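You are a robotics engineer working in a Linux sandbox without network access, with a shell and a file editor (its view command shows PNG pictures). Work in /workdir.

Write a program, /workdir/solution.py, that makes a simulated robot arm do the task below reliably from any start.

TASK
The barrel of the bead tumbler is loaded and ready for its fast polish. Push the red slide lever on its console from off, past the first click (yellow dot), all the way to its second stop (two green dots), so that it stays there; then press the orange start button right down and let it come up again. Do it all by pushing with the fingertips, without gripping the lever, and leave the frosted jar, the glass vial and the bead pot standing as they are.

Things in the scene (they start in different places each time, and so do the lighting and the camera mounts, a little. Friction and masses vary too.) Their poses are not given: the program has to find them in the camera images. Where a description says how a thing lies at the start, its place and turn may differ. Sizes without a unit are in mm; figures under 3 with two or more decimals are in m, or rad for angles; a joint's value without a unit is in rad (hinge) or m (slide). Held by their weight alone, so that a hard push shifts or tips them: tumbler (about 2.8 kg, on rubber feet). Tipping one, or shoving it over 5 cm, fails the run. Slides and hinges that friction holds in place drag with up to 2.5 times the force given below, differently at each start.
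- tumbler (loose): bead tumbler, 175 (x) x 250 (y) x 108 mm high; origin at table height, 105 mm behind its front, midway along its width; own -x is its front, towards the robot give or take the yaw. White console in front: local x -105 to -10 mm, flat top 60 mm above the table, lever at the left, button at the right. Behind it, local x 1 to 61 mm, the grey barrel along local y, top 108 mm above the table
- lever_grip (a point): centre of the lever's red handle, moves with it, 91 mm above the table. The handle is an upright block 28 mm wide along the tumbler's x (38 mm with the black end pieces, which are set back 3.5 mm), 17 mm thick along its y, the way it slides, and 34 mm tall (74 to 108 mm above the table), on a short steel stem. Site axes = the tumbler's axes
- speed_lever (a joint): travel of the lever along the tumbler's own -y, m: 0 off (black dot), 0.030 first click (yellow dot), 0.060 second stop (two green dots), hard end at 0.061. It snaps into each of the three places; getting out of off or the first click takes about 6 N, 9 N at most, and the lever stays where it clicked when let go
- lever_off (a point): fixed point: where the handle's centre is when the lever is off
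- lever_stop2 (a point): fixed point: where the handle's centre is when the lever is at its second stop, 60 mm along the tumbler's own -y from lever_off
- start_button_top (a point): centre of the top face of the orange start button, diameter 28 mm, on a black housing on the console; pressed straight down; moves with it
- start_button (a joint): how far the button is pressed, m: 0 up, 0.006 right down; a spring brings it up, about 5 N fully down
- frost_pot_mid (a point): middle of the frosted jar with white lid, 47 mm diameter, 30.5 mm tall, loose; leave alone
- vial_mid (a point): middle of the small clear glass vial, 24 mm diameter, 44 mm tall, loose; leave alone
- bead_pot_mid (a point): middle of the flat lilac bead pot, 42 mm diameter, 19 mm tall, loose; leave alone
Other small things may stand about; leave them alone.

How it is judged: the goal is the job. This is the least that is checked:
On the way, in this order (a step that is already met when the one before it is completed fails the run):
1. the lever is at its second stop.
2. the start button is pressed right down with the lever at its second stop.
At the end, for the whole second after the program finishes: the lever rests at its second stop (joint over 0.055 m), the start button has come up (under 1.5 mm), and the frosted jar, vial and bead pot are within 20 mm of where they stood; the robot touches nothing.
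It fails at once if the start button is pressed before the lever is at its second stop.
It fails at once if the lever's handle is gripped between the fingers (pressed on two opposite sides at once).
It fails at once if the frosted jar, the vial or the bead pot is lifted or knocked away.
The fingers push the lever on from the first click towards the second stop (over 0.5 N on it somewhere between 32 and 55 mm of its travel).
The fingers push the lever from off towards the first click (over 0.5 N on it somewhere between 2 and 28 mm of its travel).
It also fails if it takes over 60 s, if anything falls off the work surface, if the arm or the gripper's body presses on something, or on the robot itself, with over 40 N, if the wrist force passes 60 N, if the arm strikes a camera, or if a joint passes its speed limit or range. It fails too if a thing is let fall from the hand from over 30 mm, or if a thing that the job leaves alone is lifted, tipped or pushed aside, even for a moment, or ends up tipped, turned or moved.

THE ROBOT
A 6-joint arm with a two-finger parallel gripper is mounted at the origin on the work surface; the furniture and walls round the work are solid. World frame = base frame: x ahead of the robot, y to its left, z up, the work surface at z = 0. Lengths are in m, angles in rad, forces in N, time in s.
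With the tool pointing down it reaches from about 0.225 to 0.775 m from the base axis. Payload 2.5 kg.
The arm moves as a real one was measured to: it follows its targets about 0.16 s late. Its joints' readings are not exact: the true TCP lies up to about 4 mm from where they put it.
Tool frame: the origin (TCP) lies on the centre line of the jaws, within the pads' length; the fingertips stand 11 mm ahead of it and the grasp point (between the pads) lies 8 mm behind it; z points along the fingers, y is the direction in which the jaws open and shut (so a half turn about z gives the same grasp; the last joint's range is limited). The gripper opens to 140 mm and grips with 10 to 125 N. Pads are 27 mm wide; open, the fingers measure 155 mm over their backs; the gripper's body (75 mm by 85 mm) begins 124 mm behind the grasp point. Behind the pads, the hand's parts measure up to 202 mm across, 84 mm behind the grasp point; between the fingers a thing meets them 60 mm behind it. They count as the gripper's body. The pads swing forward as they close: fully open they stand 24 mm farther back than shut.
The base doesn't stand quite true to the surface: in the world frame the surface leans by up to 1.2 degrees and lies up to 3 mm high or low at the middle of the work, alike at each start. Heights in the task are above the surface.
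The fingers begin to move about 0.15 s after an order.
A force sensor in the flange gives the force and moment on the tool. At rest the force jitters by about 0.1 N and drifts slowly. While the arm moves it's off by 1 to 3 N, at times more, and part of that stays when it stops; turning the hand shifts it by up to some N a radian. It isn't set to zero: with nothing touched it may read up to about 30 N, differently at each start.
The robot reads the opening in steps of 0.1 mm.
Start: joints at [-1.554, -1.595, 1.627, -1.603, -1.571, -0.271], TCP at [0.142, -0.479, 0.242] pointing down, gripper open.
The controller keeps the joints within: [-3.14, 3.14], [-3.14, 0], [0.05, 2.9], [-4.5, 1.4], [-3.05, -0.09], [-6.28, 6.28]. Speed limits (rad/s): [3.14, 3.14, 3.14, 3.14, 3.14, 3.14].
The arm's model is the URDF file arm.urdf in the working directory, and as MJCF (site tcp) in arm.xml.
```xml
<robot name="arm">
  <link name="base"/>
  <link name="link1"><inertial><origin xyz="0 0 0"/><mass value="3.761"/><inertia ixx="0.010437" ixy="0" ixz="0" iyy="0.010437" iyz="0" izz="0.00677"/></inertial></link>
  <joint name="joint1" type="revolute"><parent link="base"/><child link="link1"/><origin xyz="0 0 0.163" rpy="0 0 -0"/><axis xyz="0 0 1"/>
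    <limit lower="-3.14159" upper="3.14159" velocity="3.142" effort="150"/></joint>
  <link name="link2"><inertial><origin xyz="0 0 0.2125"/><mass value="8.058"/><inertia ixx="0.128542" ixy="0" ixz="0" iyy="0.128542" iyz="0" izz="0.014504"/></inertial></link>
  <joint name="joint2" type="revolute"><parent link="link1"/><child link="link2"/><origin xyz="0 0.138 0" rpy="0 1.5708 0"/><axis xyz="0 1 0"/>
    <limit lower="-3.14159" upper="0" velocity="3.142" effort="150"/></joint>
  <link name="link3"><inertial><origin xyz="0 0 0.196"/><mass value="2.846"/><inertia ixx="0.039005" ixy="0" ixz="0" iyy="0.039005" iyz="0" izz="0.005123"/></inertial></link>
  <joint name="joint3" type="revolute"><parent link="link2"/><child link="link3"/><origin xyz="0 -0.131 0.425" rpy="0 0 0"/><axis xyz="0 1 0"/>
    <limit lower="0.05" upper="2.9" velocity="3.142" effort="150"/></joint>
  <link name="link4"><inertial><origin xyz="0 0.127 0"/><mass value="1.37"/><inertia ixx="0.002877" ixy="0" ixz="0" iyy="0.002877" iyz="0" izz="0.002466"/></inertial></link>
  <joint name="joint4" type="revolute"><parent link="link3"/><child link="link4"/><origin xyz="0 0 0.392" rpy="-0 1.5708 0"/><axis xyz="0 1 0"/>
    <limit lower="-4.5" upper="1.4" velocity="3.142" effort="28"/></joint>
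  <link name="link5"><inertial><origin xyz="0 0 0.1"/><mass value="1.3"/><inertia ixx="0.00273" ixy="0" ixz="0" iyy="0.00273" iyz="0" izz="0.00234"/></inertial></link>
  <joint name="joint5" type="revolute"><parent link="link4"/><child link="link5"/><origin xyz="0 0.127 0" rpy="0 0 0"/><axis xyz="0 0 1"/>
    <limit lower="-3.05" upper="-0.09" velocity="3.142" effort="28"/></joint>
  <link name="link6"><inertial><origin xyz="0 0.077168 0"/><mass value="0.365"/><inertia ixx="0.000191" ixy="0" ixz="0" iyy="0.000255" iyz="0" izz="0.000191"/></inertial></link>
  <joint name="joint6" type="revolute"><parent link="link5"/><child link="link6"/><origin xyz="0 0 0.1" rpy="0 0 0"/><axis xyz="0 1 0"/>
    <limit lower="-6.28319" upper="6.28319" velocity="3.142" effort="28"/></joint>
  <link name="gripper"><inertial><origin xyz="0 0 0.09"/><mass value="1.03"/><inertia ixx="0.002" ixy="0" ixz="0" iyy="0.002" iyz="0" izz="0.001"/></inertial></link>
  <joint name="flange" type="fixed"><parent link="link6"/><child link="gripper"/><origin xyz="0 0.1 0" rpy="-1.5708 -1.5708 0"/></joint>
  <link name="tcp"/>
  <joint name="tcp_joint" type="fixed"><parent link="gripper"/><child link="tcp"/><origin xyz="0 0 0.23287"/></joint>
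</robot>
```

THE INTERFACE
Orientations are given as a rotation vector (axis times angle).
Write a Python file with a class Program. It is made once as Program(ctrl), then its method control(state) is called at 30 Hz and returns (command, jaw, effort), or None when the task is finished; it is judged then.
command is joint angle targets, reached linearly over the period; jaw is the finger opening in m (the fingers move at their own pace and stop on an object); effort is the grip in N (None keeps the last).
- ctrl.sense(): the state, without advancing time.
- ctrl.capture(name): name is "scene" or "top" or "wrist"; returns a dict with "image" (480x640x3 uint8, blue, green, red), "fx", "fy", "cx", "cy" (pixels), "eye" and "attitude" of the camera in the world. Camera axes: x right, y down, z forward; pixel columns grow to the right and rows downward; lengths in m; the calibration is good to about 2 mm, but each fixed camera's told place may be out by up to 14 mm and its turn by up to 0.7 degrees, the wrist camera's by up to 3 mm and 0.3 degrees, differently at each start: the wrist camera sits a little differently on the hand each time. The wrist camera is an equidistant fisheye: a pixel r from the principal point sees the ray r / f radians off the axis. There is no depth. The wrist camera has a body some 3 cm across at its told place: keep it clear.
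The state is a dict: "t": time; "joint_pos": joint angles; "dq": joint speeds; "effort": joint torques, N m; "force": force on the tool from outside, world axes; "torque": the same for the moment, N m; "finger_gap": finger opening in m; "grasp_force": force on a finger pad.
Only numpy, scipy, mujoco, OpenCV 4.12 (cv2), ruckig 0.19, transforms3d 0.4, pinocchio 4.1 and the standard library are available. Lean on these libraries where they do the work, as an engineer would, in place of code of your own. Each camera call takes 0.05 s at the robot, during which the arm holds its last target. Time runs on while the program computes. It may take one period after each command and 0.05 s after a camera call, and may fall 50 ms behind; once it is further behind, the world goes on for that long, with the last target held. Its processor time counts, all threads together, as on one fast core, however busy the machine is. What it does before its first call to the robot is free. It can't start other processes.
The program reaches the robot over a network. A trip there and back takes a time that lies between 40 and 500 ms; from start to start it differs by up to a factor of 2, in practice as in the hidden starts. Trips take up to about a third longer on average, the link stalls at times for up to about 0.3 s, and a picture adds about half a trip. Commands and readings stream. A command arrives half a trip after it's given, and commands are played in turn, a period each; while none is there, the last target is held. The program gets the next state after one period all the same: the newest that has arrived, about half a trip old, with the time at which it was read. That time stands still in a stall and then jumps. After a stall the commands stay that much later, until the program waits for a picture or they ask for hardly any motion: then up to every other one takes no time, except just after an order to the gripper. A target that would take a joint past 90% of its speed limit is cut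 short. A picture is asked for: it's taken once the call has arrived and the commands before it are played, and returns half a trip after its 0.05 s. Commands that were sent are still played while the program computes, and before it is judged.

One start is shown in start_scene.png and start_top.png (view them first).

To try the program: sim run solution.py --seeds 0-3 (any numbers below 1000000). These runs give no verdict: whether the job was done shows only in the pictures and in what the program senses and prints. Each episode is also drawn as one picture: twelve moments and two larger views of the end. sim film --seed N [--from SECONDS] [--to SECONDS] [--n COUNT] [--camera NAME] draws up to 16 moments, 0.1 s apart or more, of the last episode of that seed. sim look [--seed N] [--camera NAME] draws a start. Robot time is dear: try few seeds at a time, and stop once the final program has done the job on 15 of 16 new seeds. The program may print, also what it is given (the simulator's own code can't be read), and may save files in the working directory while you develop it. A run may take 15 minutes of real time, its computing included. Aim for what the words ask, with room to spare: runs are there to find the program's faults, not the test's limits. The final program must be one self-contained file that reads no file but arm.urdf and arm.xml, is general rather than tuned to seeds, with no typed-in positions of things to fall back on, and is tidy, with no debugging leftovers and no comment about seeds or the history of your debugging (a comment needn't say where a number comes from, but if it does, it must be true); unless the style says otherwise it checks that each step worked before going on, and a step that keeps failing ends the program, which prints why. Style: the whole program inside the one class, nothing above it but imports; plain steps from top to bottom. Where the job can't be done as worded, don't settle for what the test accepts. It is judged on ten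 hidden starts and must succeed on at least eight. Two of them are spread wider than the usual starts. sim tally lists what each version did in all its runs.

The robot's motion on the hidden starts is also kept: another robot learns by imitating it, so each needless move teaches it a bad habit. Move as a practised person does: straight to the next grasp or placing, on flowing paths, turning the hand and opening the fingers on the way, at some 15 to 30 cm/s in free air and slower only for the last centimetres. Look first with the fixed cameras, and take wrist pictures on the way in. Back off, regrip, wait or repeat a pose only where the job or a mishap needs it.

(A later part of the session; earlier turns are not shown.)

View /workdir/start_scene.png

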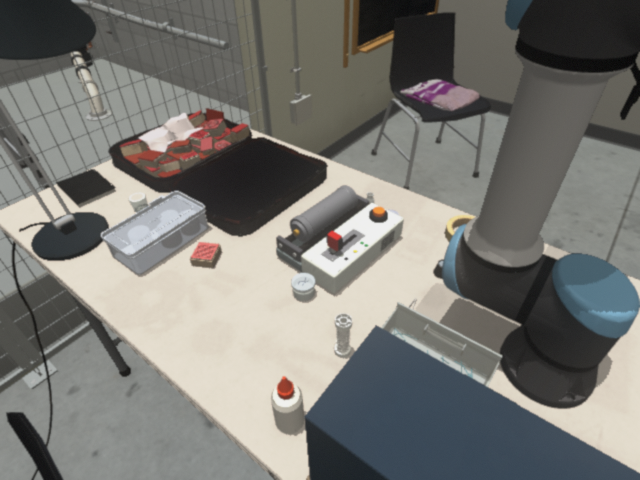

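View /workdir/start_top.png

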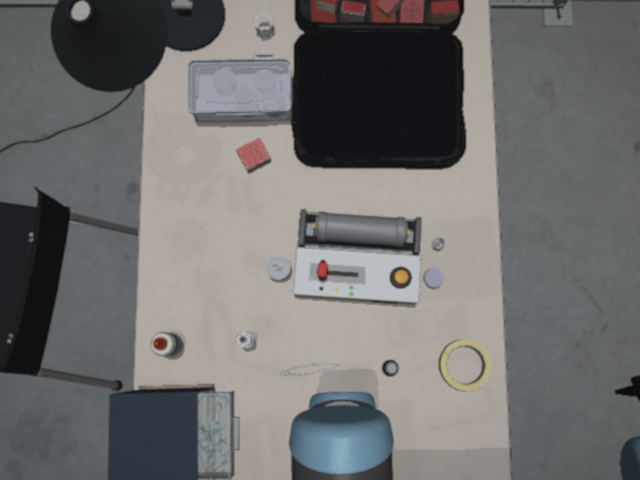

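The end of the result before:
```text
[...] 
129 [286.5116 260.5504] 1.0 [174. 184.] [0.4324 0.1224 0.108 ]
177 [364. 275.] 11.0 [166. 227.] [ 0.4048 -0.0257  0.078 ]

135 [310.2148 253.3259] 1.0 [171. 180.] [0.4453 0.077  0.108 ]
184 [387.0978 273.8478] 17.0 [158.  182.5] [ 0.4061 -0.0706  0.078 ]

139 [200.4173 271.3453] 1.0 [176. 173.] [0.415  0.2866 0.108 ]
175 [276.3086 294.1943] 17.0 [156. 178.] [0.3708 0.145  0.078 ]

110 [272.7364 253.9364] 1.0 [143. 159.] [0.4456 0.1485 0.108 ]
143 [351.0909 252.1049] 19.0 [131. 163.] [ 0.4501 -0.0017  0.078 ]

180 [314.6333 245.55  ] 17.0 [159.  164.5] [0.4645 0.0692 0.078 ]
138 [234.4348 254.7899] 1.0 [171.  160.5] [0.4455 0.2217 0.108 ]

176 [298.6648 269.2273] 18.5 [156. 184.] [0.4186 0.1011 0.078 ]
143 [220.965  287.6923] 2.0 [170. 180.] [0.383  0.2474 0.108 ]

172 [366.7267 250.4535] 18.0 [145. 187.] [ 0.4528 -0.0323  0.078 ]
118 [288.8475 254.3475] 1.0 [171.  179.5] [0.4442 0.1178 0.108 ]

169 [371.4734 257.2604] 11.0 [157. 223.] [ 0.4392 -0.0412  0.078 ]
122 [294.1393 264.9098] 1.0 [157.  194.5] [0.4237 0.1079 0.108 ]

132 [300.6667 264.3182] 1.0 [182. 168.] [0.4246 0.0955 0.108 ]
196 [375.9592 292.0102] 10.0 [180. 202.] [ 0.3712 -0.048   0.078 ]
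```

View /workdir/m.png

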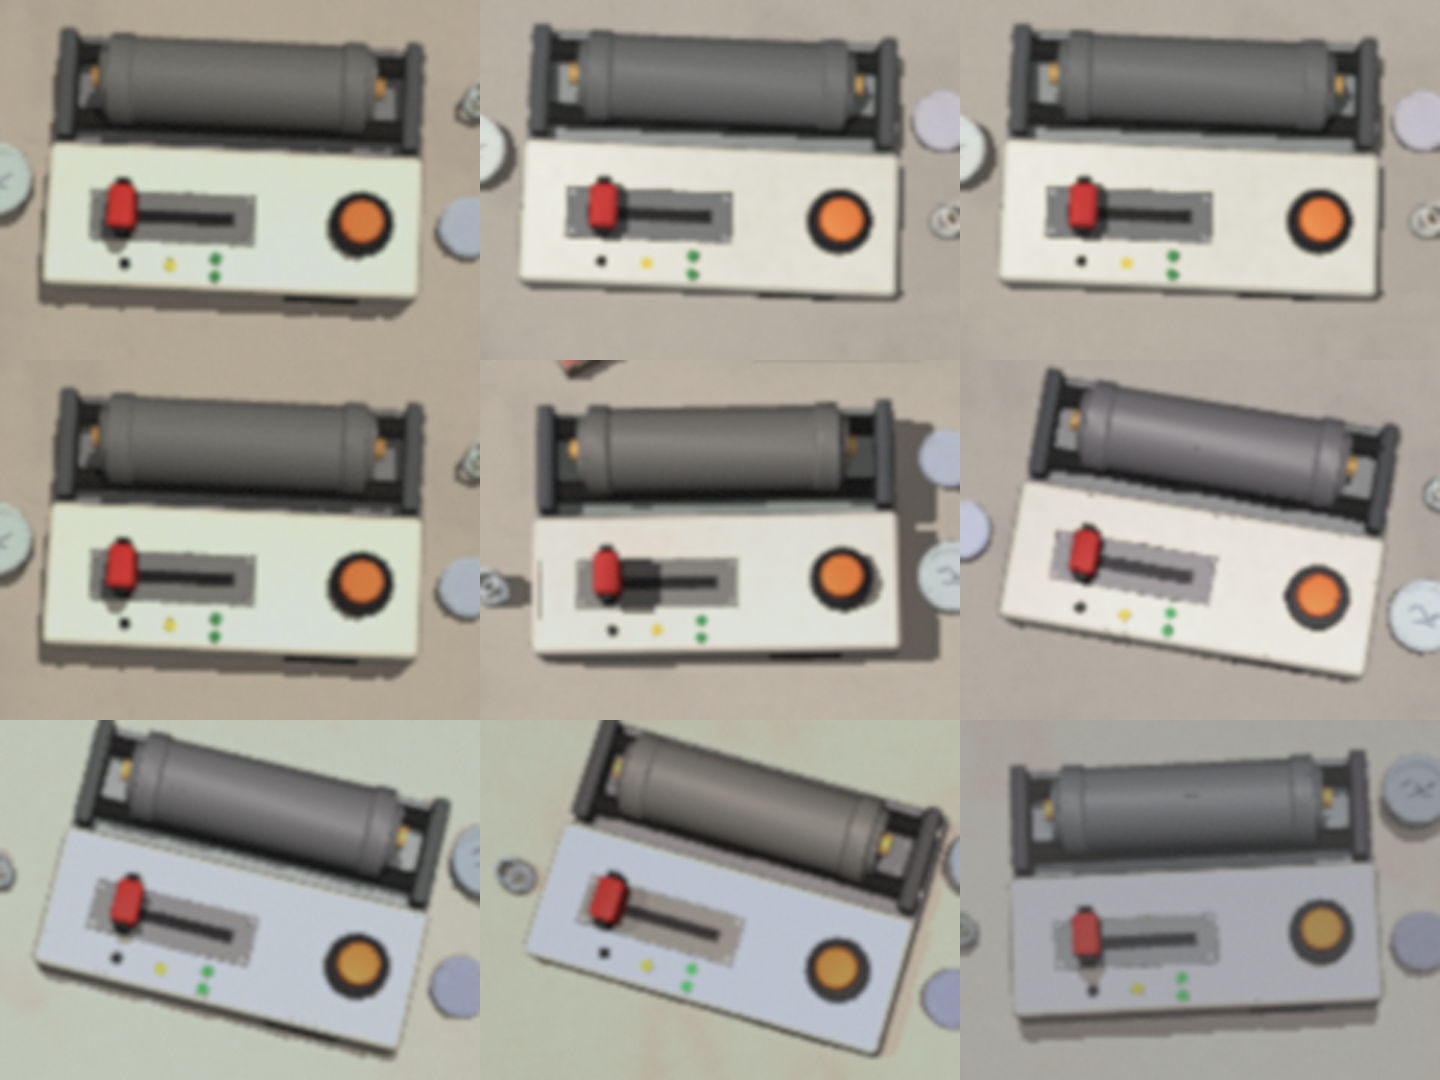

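```bash
cd /workdir; cat > p1.py <<'E'
import numpy as np, pickle, time, mujoco, cv2
from scipy.spatial.transform import Rotation as R
def hit(c,uv,z):
    r=R.from_rotvec(c['attitude']).apply([(uv[0]-c['cx'])/c['fx'],(uv[1]-c['cy'])/c['fy'],1]);return c['eye']+r*(z-c['eye'][2])/r[2]
class Program:
    def __init__(s,c):
        s.c=c; s.m=mujoco.MjModel.from_xml_path('arm.xml'); s.d=mujoco.MjData(s.m); s.g=s.run()
    def control(s,st):
        s.st=st; return next(s.g,None)
    def fk(s,q):
        s.d.qpos[:]=q; mujoco.mj_kinematics(s.m,s.d); mujoco.mj_comPos(s.m,s.d); return s.d.site_xpos[0].copy(),s.d.site_xmat[0].reshape(3,3).copy()
    def ik(s,p,yaw):
        M=(R.from_euler('z',yaw)*R.from_euler('x',np.pi)).as_matrix();q=s.q.copy();J=np.zeros((6,6))
        for i in range(5):
            a,B=s.fk(q);mujoco.mj_jacSite(s.m,s.d,J[:3],J[3:],0)
            q+=np.linalg.solve(J,np.r_[p-a,R.from_matrix(M@B.T).as_rotvec()])
        s.q=q;return q
    def go(s,p,yaw,T):
        p0,M=s.fk(s.q);y0=np.arctan2(M[1,0],M[0,0]);n=int(T*30)
        for i in range(1,n+15):
            u=min(1,i/n);u=u*u*(3-2*u);yield s.ik(p0+u*(p-p0),y0+u*(yaw-y0)),0.,40
    def run(s):
        s.q=s.st['joint_pos'].copy();c=s.c.capture('top');D={'top':c,'scene':s.c.capture('scene'),'w':[]}
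        h=cv2.cvtColor(c['image'],cv2.COLOR_BGR2HSV);H=(h[...,0].astype(int)+30)%180-30
        m=((H<30)&(H>-12)&(h[...,1]>110)&(h[...,2]>70)).astype(np.uint8)
        n,l,t,ce=cv2.connectedComponentsWithStats(m)
        for i in range(1,n):
            if t[i,4]>60 and 190<ce[i,1]<310:
                if np.median(H[l==i])<5: L=hit(c,ce[i],.108)
                else: B=hit(c,ce[i],.078)
        y=L-B;y[2]=0;y/=np.linalg.norm(y);yaw=np.arctan2(-y[0],y[1]);L[2]=0;x=np.array([y[1],-y[0],0])
        for dx,dy,z,T in [(0,-.16,.17,2.5),(0,-.06,.16,.7),(0,.04,.135,.7),(-.07,-.06,.14,.8),(0,-.153,.115,.8)]:
            yield from s.go(L+dx*x+dy*y+[0,0,z],yaw,T)
            w=s.c.capture('wrist');w['tcp']=s.fk(s.q);w['st']=s.c.sense();D['w'].append(w)
        D['s2']=s.c.capture('scene')
        pickle.dump(D,open('d/p1_%d.pkl'%(L[1]*1000),'wb'))
E
sim run p1.py --seeds 0,4; ls d; python3 -c "
import cv2,numpy as np,pickle,glob
I=[]
for f in sorted(glob.glob('d/p1*')):
  D=pickle.load(open(f,'rb'));I+=[w['image'] for w in D['w']]+[D['s2']['image']]
cv2.imwrite('m.png',np.vstack([np.hstack(I[r*3:r*3+3]) for r in range(len(I)//3)]))"
```

View /workdir/m.png

```text
seed 0: stopped at 2.98 s: the arm or the gripper's body pressed on something with over 40 N (arm upper on parts_drawers_c42) (2.98 s)
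  peaks (forces smoothed over 0.04 s; joint_speed as a share of its limit): {'wrist_N': 2.04, 'joint_speed': 0.22}
seed 4: stopped at 2.88 s: the arm or the gripper's body pressed on something with over 40 N (arm upper on parts_drawers_c42) (2.88 s)
  peaks (forces smoothed over 0.04 s; joint_speed as a share of its limit): {'wrist_N': 2.55, 'joint_speed': 0.23}
seed 0 drawn, picture: /workdir/pics/film_4_0.png
seed 4 drawn, picture: /workdir/pics/film_4_4.png
2 run
p0_1799188145469.pkl
p0_1799188145716.pkl
Traceback (most recent call last):
  File "<string>", line 6, in <module>
    cv2.imwrite('m.png',np.vstack([np.hstack(I[r*3:r*3+3]) for r in range(len(I)//3)]))
                        ~~~~~~~~~^^^^^^^^^^^^^^^^^^^^^^^^^^^^^^^^^^^^^^^^^^^^^^^^^^^^^
ValueError: need at least one array to concatenate
```

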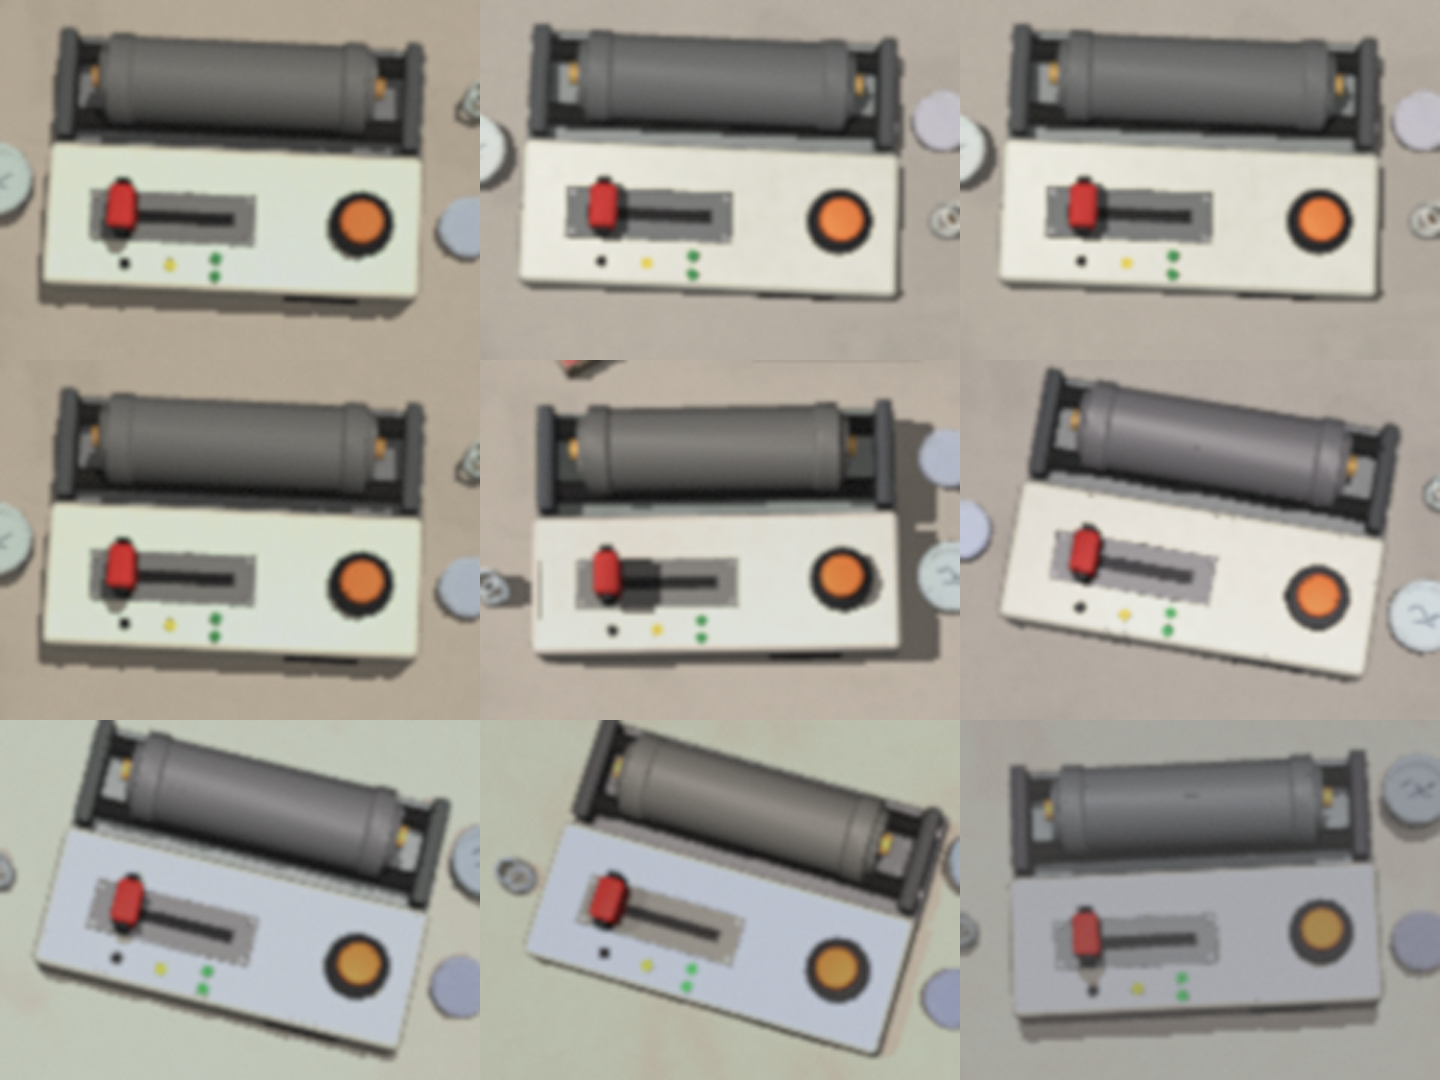

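View /workdir/pics/film_4_0.png

View /workdir/pics/film_4_4.png

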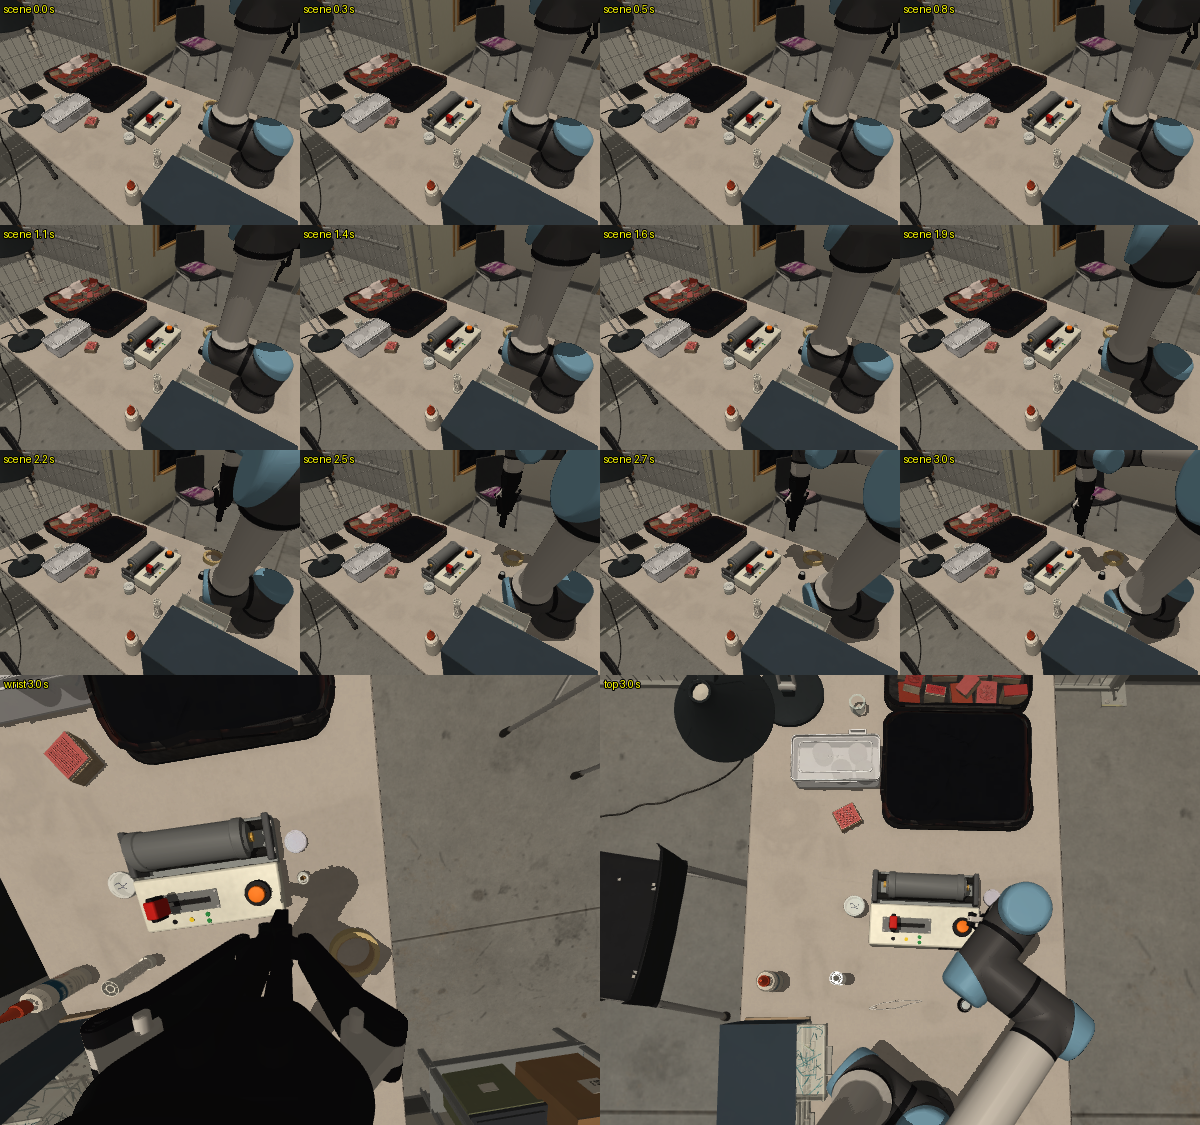

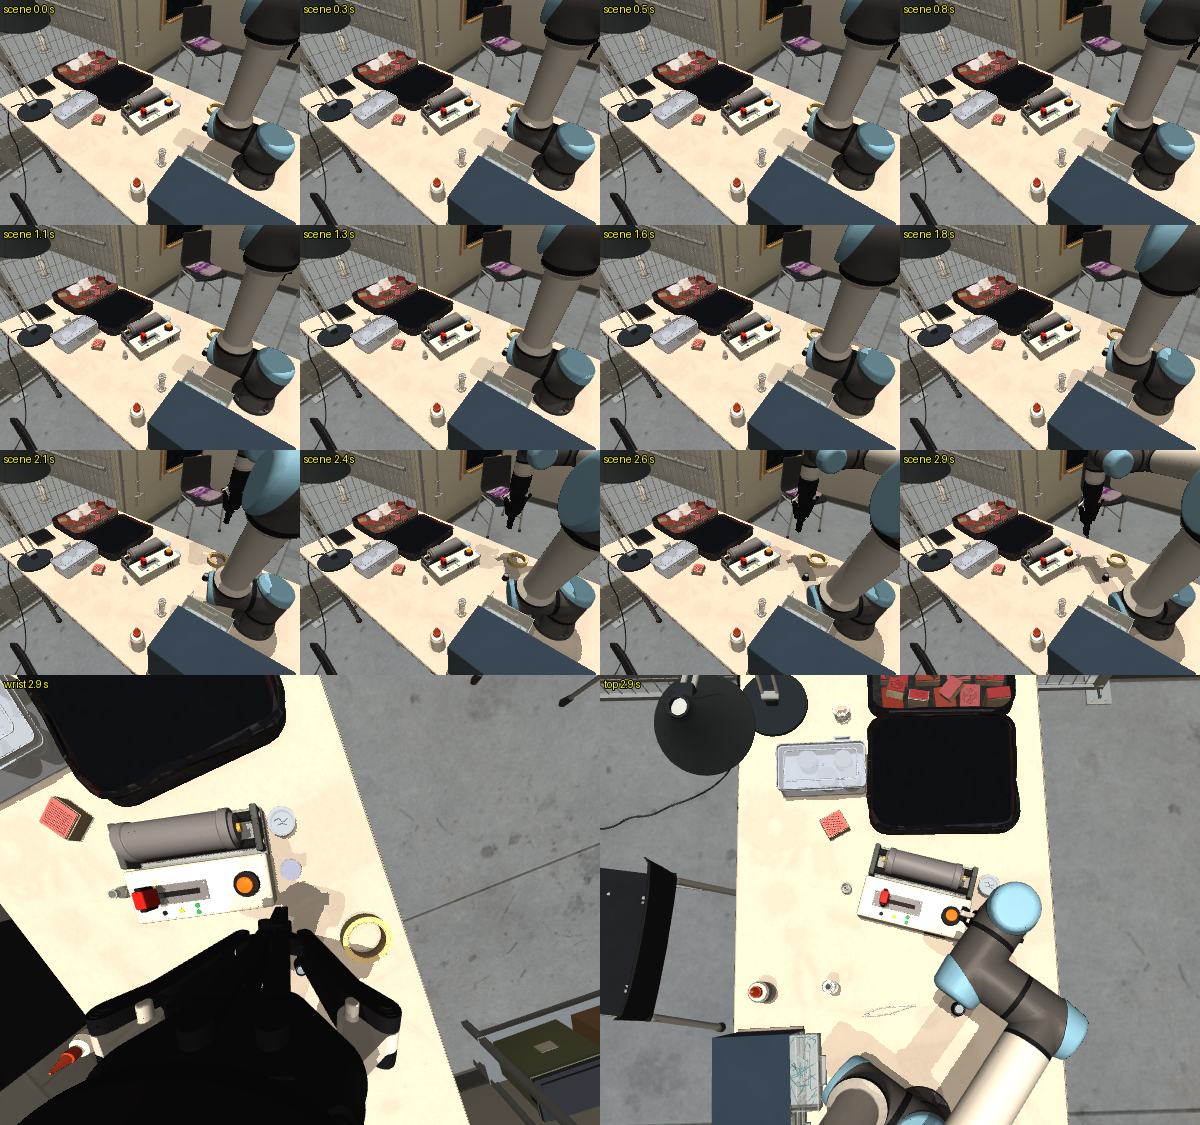

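```bash
cd /workdir; cat > b.py <<'E'
import cv2,numpy as np,pickle,glob
Ds=[pickle.load(open(f,'rb')) for f in sorted(glob.glob('d/p0*'))]
D=Ds[1]
a=cv2.resize(D['top']['image'][330:480,100:420],None,fx=5,fy=5,interpolation=cv2.INTER_CUBIC)
b=cv2.resize(D['scene']['image'][270:480,290:610],None,fx=5,fy=5,interpolation=cv2.INTER_CUBIC)
cv2.imwrite('m.png',np.vstack([a,b]))
E
python3 b.py; sim film --seed 0 --from 2.0 --to 3 --n 6 --camera top;  sim film --seed 0 --from 2.8 --to 3 --n 2 --camera scene; sim look --seed 0 --camera foo
```

View /workdir/m.png

```text
picture: /workdir/pics/part_0_0.png
picture: /workdir/pics/part_1_0.png
refused: cameras: scene, top, wrist
```

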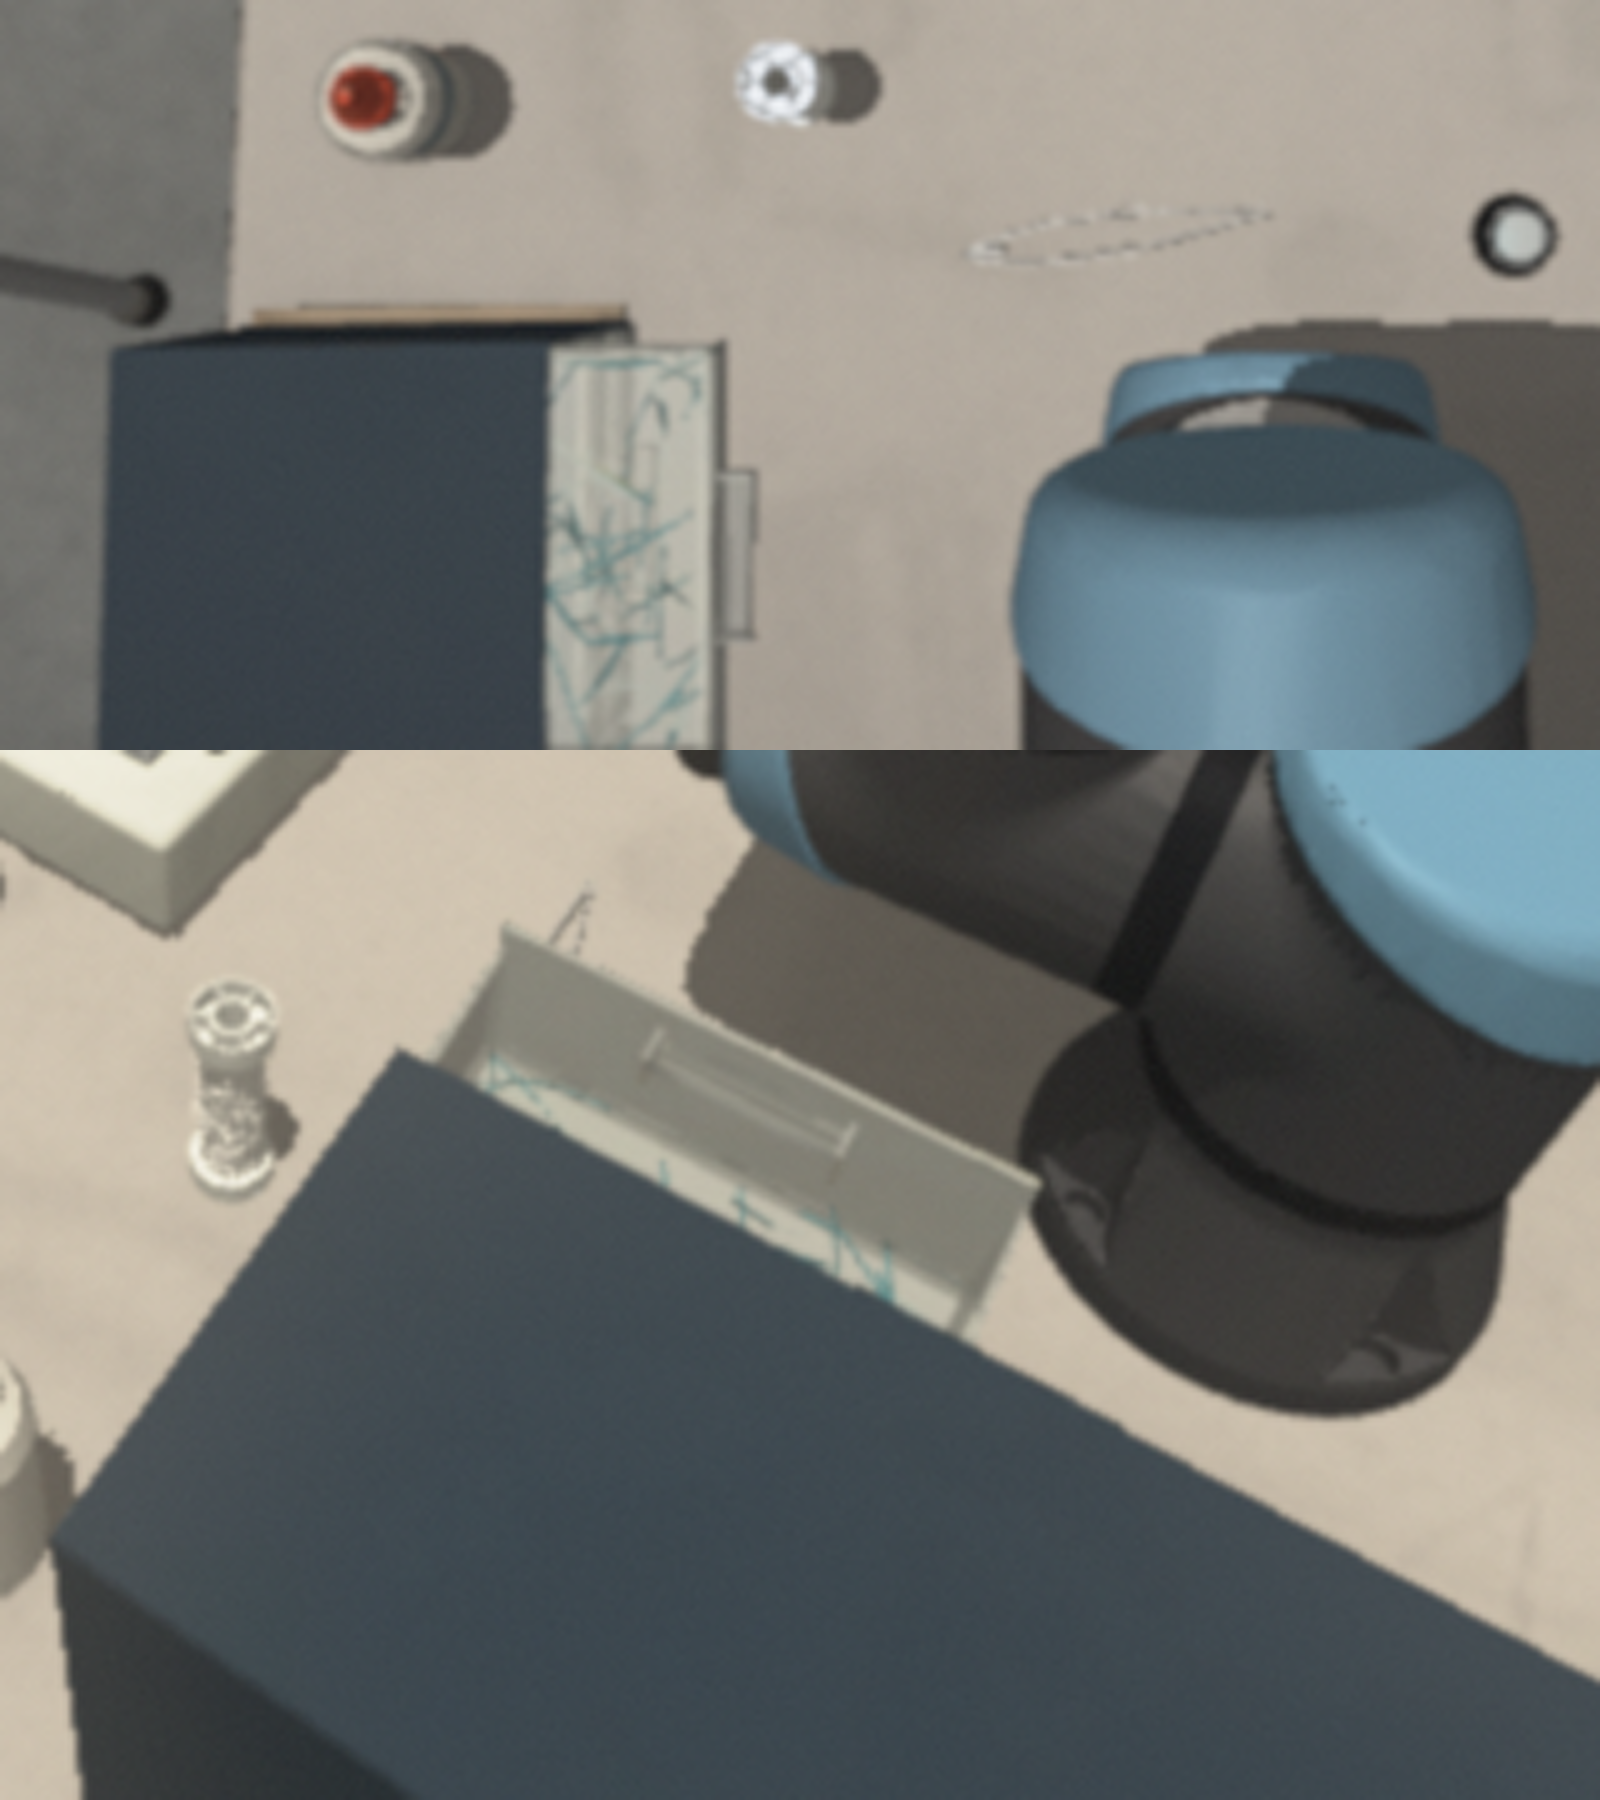

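```bash
cd /workdir; cat > b.py <<'E'
import cv2,numpy as np,pickle,glob
from scipy.spatial.transform import Rotation as R
np.set_printoptions(precision=4,suppress=True)
Ds=[pickle.load(open(f,'rb')) for f in sorted(glob.glob('d/p0*'))]
D=Ds[1]
def ray(c,uv):
    r=R.from_rotvec(c['attitude']).apply([(uv[0]-c['cx'])/c['fx'],(uv[1]-c['cy'])/c['fy'],1]);return r/np.linalg.norm(r)
def tri(a,b):
    a=np.array(a)/5+[100,330];b=(np.array(b)-[0,750])/5+[290,270]
    r,s=ray(D['top'],a),ray(D['scene'],b);e,f=D['top']['eye'],D['scene']['eye']
    t=np.linalg.lstsq(np.c_[r,-s],f-e,rcond=None)[0];return e+t[0]*r,f+t[1]*s
for n,a,b in [('drawer',(724,343),(506,926)),('cab',(550,347),(399,1048)),('cab2',(112,350),(52,1538)),('h1',(757,470),(662,1030)),('h2',(755,637),(855,1125))]: print(n,*tri(a,b))
import p1
P=p1.Program(None);P.q=D['st']['joint_pos'].copy()
for i,(q,_,_) in enumerate(P.go(np.array([.425,-.097,.17]),-.04,2.5)):
    if i%4==0: print(round(i/30+.6,2),q,P.fk(q)[0])
E
python3 b.py
```

View /workdir/pics/part_0_0.png

View /workdir/pics/part_1_0.png

```text
drawer [0.2191 0.1923 0.2151] [0.203  0.186  0.2152]
cab [0.2186 0.2498 0.2268] [0.2041 0.2435 0.2264]
cab2 [0.218  0.3989 0.2264] [0.2034 0.3905 0.2246]
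h1 [0.1747 0.1831 0.1925] [0.1571 0.1775 0.1934]
h2 [0.119  0.1827 0.1951] [0.1025 0.1787 0.1969]
0.6 [-1.554  -1.5949  1.6278 -1.6036 -1.5708 -0.2717] [ 0.1421 -0.4792  0.2421]
0.73 [-1.5466 -1.6033  1.6382 -1.6056 -1.5708 -0.2795] [ 0.1455 -0.4746  0.2413]
0.87 [-1.5298 -1.6216  1.6606 -1.6098 -1.5708 -0.2962] [ 0.1532 -0.4642  0.2393]
1.0 [-1.5037 -1.6477  1.6922 -1.6153 -1.5708 -0.3198] [ 0.1645 -0.4489  0.2364]
1.13 [-1.4681 -1.6793  1.7301 -1.6216 -1.5708 -0.3478] [ 0.179  -0.4294  0.2327]
1.27 [-1.4228 -1.7139  1.7711 -1.628  -1.5708 -0.3776] [ 0.1961 -0.4063  0.2284]
1.4 [-1.3673 -1.7488  1.8125 -1.6345 -1.5708 -0.4066] [ 0.2153 -0.3803  0.2235]
1.53 [-1.3016 -1.7813  1.8517 -1.6413 -1.5708 -0.4324] [ 0.2362 -0.3521  0.2181]
1.67 [-1.2262 -1.8086  1.8868 -1.649  -1.5708 -0.4534] [ 0.2581 -0.3225  0.2126]
1.8 [-1.1425 -1.8284  1.916  -1.6584 -1.5708 -0.4686] [ 0.2806 -0.292   0.2068]
1.93 [-1.0529 -1.8393  1.9386 -1.6701 -1.5708 -0.4782] [ 0.3032 -0.2615  0.201 ]
2.07 [-0.9608 -1.8406  1.9539 -1.6842 -1.5708 -0.4833] [ 0.3254 -0.2316  0.1954]
2.2 [-0.8701 -1.8329  1.9624 -1.7003 -1.5708 -0.4856] [ 0.3465 -0.203   0.19  ]
2.33 [-0.7848 -1.8181  1.9646 -1.7173 -1.5708 -0.4867] [ 0.3662 -0.1764  0.185 ]
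2.47 [-0.7085 -1.7987  1.9619 -1.7339 -1.5708 -0.4881] [ 0.3839 -0.1525  0.1805]
2.6 [-0.6439 -1.7779  1.956  -1.7489 -1.5708 -0.4901] [ 0.3991 -0.132   0.1766]
2.73 [-0.5931 -1.7585  1.9488 -1.7611 -1.5708 -0.4927] [ 0.4112 -0.1156  0.1735]
2.87 [-0.5577 -1.7434  1.9425 -1.7698 -1.5708 -0.4951] [ 0.4199 -0.104   0.1713]
3.0 [-0.5392 -1.7351  1.9387 -1.7744 -1.5708 -0.4966] [ 0.4244 -0.0978  0.1702]
3.13 [-0.5368 -1.734   1.9381 -1.775  -1.5708 -0.4968] [ 0.425 -0.097  0.17 ]
3.27 [-0.5368 -1.734   1.9381 -1.775  -1.5708 -0.4968] [ 0.425 -0.097  0.17 ]
3.4 [-0.5368 -1.734   1.9381 -1.775  -1.5708 -0.4968] [ 0.425 -0.097  0.17 ]
3.53 [-0.5368 -1.734   1.9381 -1.775  -1.5708 -0.4968] [ 0.425 -0.097  0.17 ]
```

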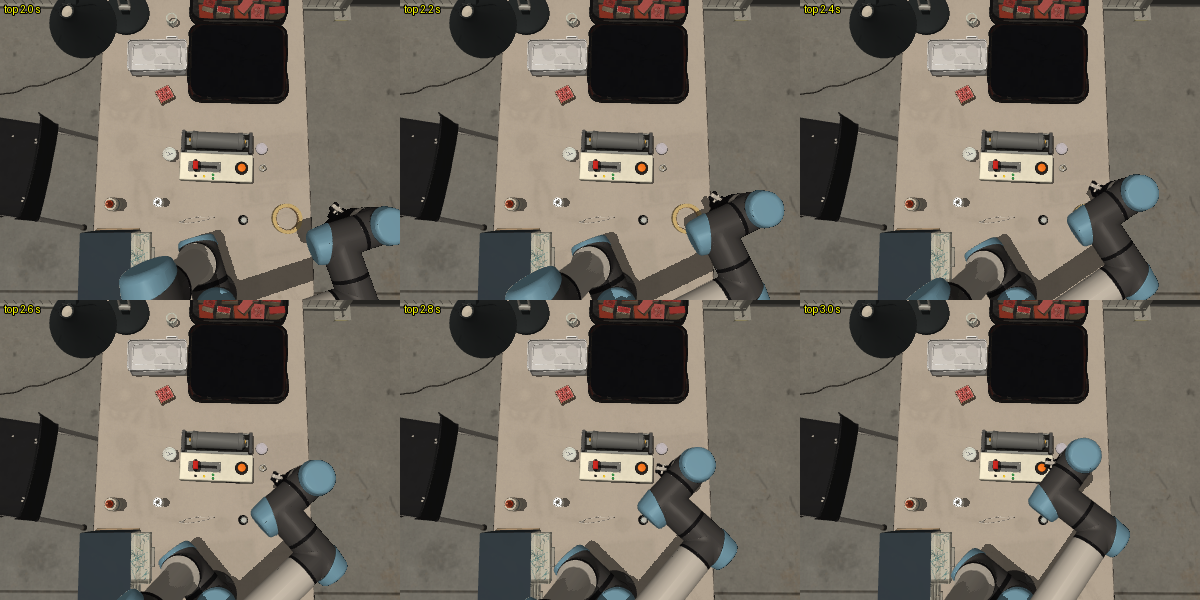

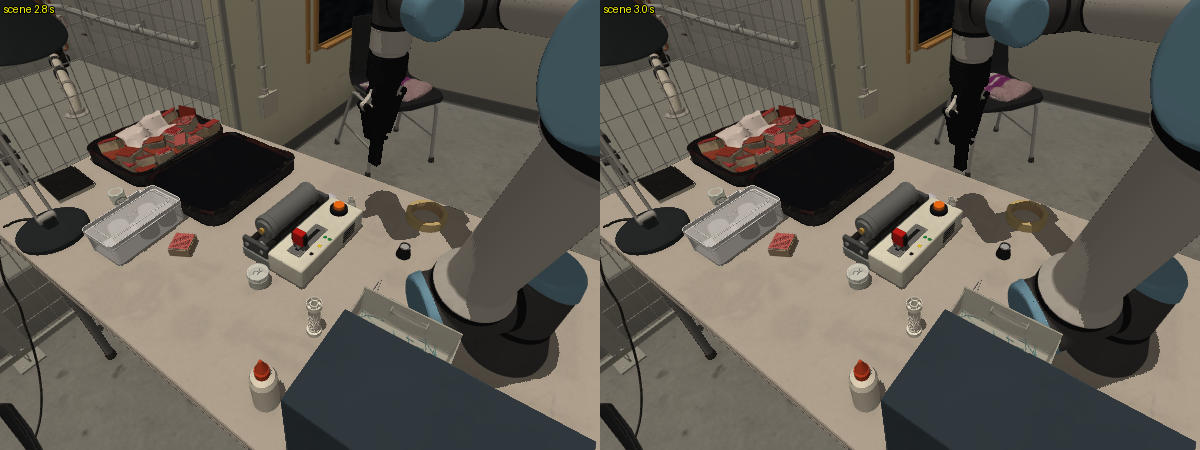

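```bash
cd /workdir; mkdir -p L; for s in $(seq 0 79); do f=$(sim look --seed $s --camera top | awk '{print $2}'); mv $f L/t$s.png; done; cat > c.py <<'E'
import cv2,numpy as np,pickle,glob
from p1 import hit
np.set_printoptions(precision=3,suppress=True)
Ds=[pickle.load(open(f,'rb')) for f in sorted(glob.glob('d/p0*'))]
sift=cv2.SIFT_create(contrastThreshold=.02)
mask=np.zeros((480,640),np.uint8);mask[:410,150:520]=255;mask[180:325]=0;mask[375:,280:420]=0;mask[375:,:260]=0;mask[:110,:195]=0
def feat(im): return sift.detectAndCompute(cv2.cvtColor(im,6),mask)
F=[feat(D['top']['image']) for D in Ds]
out=[];W=[]
for s in range(80):
    im=cv2.imread(f'L/t{s}.png');k,d=feat(im)
    h=cv2.cvtColor(im,cv2.COLOR_BGR2HSV);H=(h[...,0].astype(int)+30)%180-30
    m=((H<30)&(H>-12)&(h[...,1]>110)&(h[...,2]>70)).astype(np.uint8)
    n,l,t,ce=cv2.connectedComponentsWithStats(m);L=B=None
    for i in range(1,n):
        if 300>t[i,4]>60 and 185<ce[i,1]<325:
            if np.median(H[l==i])<5: L=ce[i]
            else: B=ce[i]
    if L is None or B is None: print(s,'miss');continue
    r=[]
    for D,(k0,d0) in zip(Ds,F):
        M=[a for a,b in cv2.BFMatcher().knnMatch(d,d0,k=2) if a.distance<.8*b.distance]
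        A,inl=cv2.estimateAffine2D(np.float32([k[a.queryIdx].pt for a in M]),np.float32([k0[a.trainIdx].pt for a in M]),ransacReprojThreshold=2)
        r.append([hit(D['top'],A@np.r_[L,1],.105),hit(D['top'],A@np.r_[B,1],.078)])
    W.append(cv2.warpAffine(im,A,(640,480)))
    l,b=np.mean(r,0);y=l-b;yaw=np.arctan2(-y[0],y[1]);out.append([s,*l[:2],yaw])
    print(s,inl.sum(),l[:2],round(np.degrees(yaw)),'lat',round(l[0]*np.sin(.68)+l[1]*np.cos(.68)-.134,3),(r[0][0]-r[1][0])[:2])
np.save('d/dist.npy',out)
cv2.imwrite('m.png',cv2.resize(np.mean(W,0).astype(np.uint8),None,fx=2,fy=2))
E
python3 c.py
```

View /workdir/m.png

```text
0 252 [0.421 0.072] -2 lat 0.187 [-0.023  0.016]
1 48 [0.478 0.167] -4 lat 0.297 [-0.019  0.02 ]
2 51 [0.495 0.165] -1 lat 0.306 [-0.017  0.017]
3 69 [0.451 0.133] -11 lat 0.252 [-0.017  0.017]
4 70 [0.491 0.069] -16 lat 0.228 [-0.017  0.02 ]
5 47 [0.444 0.296] -17 lat 0.376 [-0.019  0.019]
6 38 [0.459 0.148] 3 lat 0.27 [-0.02   0.015]
7 40 [0.458 0.201] 7 lat 0.31 [-0.017  0.018]
8 64 [0.414 0.249] 13 lat 0.32 [-0.02   0.019]
9 56 [0.466 0.136] 4 lat 0.265 [-0.019  0.016]
10 67 [0.444 0.091] 5 lat 0.216 [-0.02  0.02]
11 53 [0.465 0.105] -20 lat 0.24 [-0.017  0.017]
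12 66 [0.443 0.275] -3 lat 0.359 [-0.02   0.018]
13 49 [0.474 0.265] -5 lat 0.37 [-0.019  0.02 ]
14 68 [0.463 0.13 ] -3 lat 0.259 [-0.021  0.018]
15 34 [0.44  0.302] -9 lat 0.378 [-0.014  0.024]
16 59 [0.471 0.029] -22 lat 0.185 [-0.017  0.019]
17 34 [0.449 0.126] 20 lat 0.246 [-0.027  0.027]
18 89 [0.469 0.153] -3 lat 0.28 [-0.02   0.019]
19 65 [0.434 0.305] 7 lat 0.377 [-0.022  0.02 ]
20 35 [0.499 0.132] -14 lat 0.282 [-0.019  0.018]
21 49 [0.479 0.197] -15 lat 0.321 [-0.018  0.015]
22 66 [ 0.465 -0.014] -23 lat 0.148 [-0.02   0.018]
23 48 [0.425 0.134] 5 lat 0.237 [-0.019  0.014]
24 30 [0.442 0.152] 0 lat 0.262 [-0.023  0.022]
25 55 [0.451 0.008] 1 lat 0.155 [0.    0.021]
26 61 [0.492 0.055] -2 lat 0.218 [-0.016  0.019]
27 53 [0.424 0.14 ] 5 lat 0.241 [-0.021  0.017]
28 54 [0.474 0.169] -2 lat 0.296 [-0.019  0.021]
29 73 [0.472 0.059] 3 lat 0.209 [-0.019  0.018]
30 46 [0.463 0.059] -10 lat 0.203 [-0.017  0.022]
31 57 [0.484 0.013] -25 lat 0.18 [-0.018  0.018]
32 54 [0.499 0.247] -20 lat 0.372 [-0.019  0.017]
33 48 [0.456 0.182] 7 lat 0.294 [-0.02   0.013]
34 26 [0.46  0.147] 10 lat 0.269 [-0.018  0.018]
35 60 [0.396 0.179] 17 lat 0.254 [-0.018  0.019]
36 55 [0.482 0.051] -15 lat 0.209 [-0.016  0.013]
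37 82 [0.463 0.182] 7 lat 0.299 [-0.02  0.02]
38 62 [0.448 0.081] 14 lat 0.211 [-0.017  0.017]
39 45 [0.423 0.189] 14 lat 0.279 [-0.021  0.02 ]
40 83 [0.517 0.157] -25 lat 0.313 [-0.022  0.022]
41 65 [0.396 0.17 ] 29 lat 0.247 [-0.001  0.018]
42 45 [0.455 0.1  ] -8 lat 0.23 [-0.004  0.009]
43 47 [ 0.417 -0.044] 10 lat 0.094 [-0.016  0.022]
44 56 [ 0.458 -0.009] 2 lat 0.147 [-0.017  0.017]
45 54 [0.449 0.05 ] -16 lat 0.187 [-0.013  0.02 ]
46 41 [0.495 0.072] -11 lat 0.233 [-0.017  0.02 ]
47 52 [0.431 0.266] 17 lat 0.344 [-0.019  0.017]
48 52 [0.432 0.101] 14 lat 0.216 [-0.018  0.015]
49 51 [0.441 0.217] 16 lat 0.312 [-0.025  0.018]
50 71 [0.429 0.14 ] 25 lat 0.244 [-0.021  0.015]
51 52 [0.467 0.104] -17 lat 0.24 [-0.017  0.018]
52 49 [0.497 0.078] -16 lat 0.239 [-0.018  0.019]
53 63 [0.46  0.076] -14 lat 0.215 [-0.017  0.023]
54 59 [0.431 0.079] -2 lat 0.198 [-0.017  0.017]
55 40 [0.433 0.237] -4 lat 0.323 [-0.016  0.014]
56 73 [0.423 0.018] 5 lat 0.146 [-0.017  0.018]
57 62 [0.475 0.05 ] -8 lat 0.203 [-0.02   0.018]
58 41 [0.48  0.102] -17 lat 0.248 [-0.018  0.02 ]
59 69 [0.386 0.22 ] 11 lat 0.28 [-0.017  0.017]
60 44 [0.486 0.004] 0 lat 0.175 [-0.016  0.017]
61 71 [0.35 0.26] 22 lat 0.288 [-0.019  0.02 ]
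62 60 [0.453 0.114] -8 lat 0.239 [-0.015  0.022]
63 51 [0.437 0.15 ] 12 lat 0.258 [-0.022  0.019]
64 66 [0.477 0.024] -4 lat 0.185 [-0.017  0.021]
65 64 [0.473 0.257] -13 lat 0.363 [-0.017  0.016]
66 72 [0.401 0.187] 13 lat 0.264 [-0.014  0.019]
67 64 [ 0.463 -0.001] 4 lat 0.156 [-0.015  0.013]
68 66 [0.499 0.106] -20 lat 0.262 [-0.016  0.022]
69 71 [0.447 0.072] 6 lat 0.203 [-0.022  0.019]
70 47 [0.439 0.171] 0 lat 0.275 [-0.03   0.013]
71 51 [0.408 0.221] 19 lat 0.294 [-0.022  0.016]
72 63 [0.482 0.128] -8 lat 0.269 [-0.022  0.02 ]
73 73 [ 0.47  -0.014] 4 lat 0.15 [-0.019  0.018]
74 51 [0.441 0.099] 1 lat 0.22 [-0.018  0.018]
75 60 [0.409 0.121] 35 lat 0.217 [-0.019  0.022]
76 38 [0.475 0.141] 9 lat 0.275 [-0.023  0.012]
77 54 [0.419 0.207] 0 lat 0.29 [-0.018  0.019]
78 55 [0.453 0.158] 8 lat 0.274 [-0.019  0.019]
79 57 [0.487 0.119] 10 lat 0.265 [-0.011  0.012]
```

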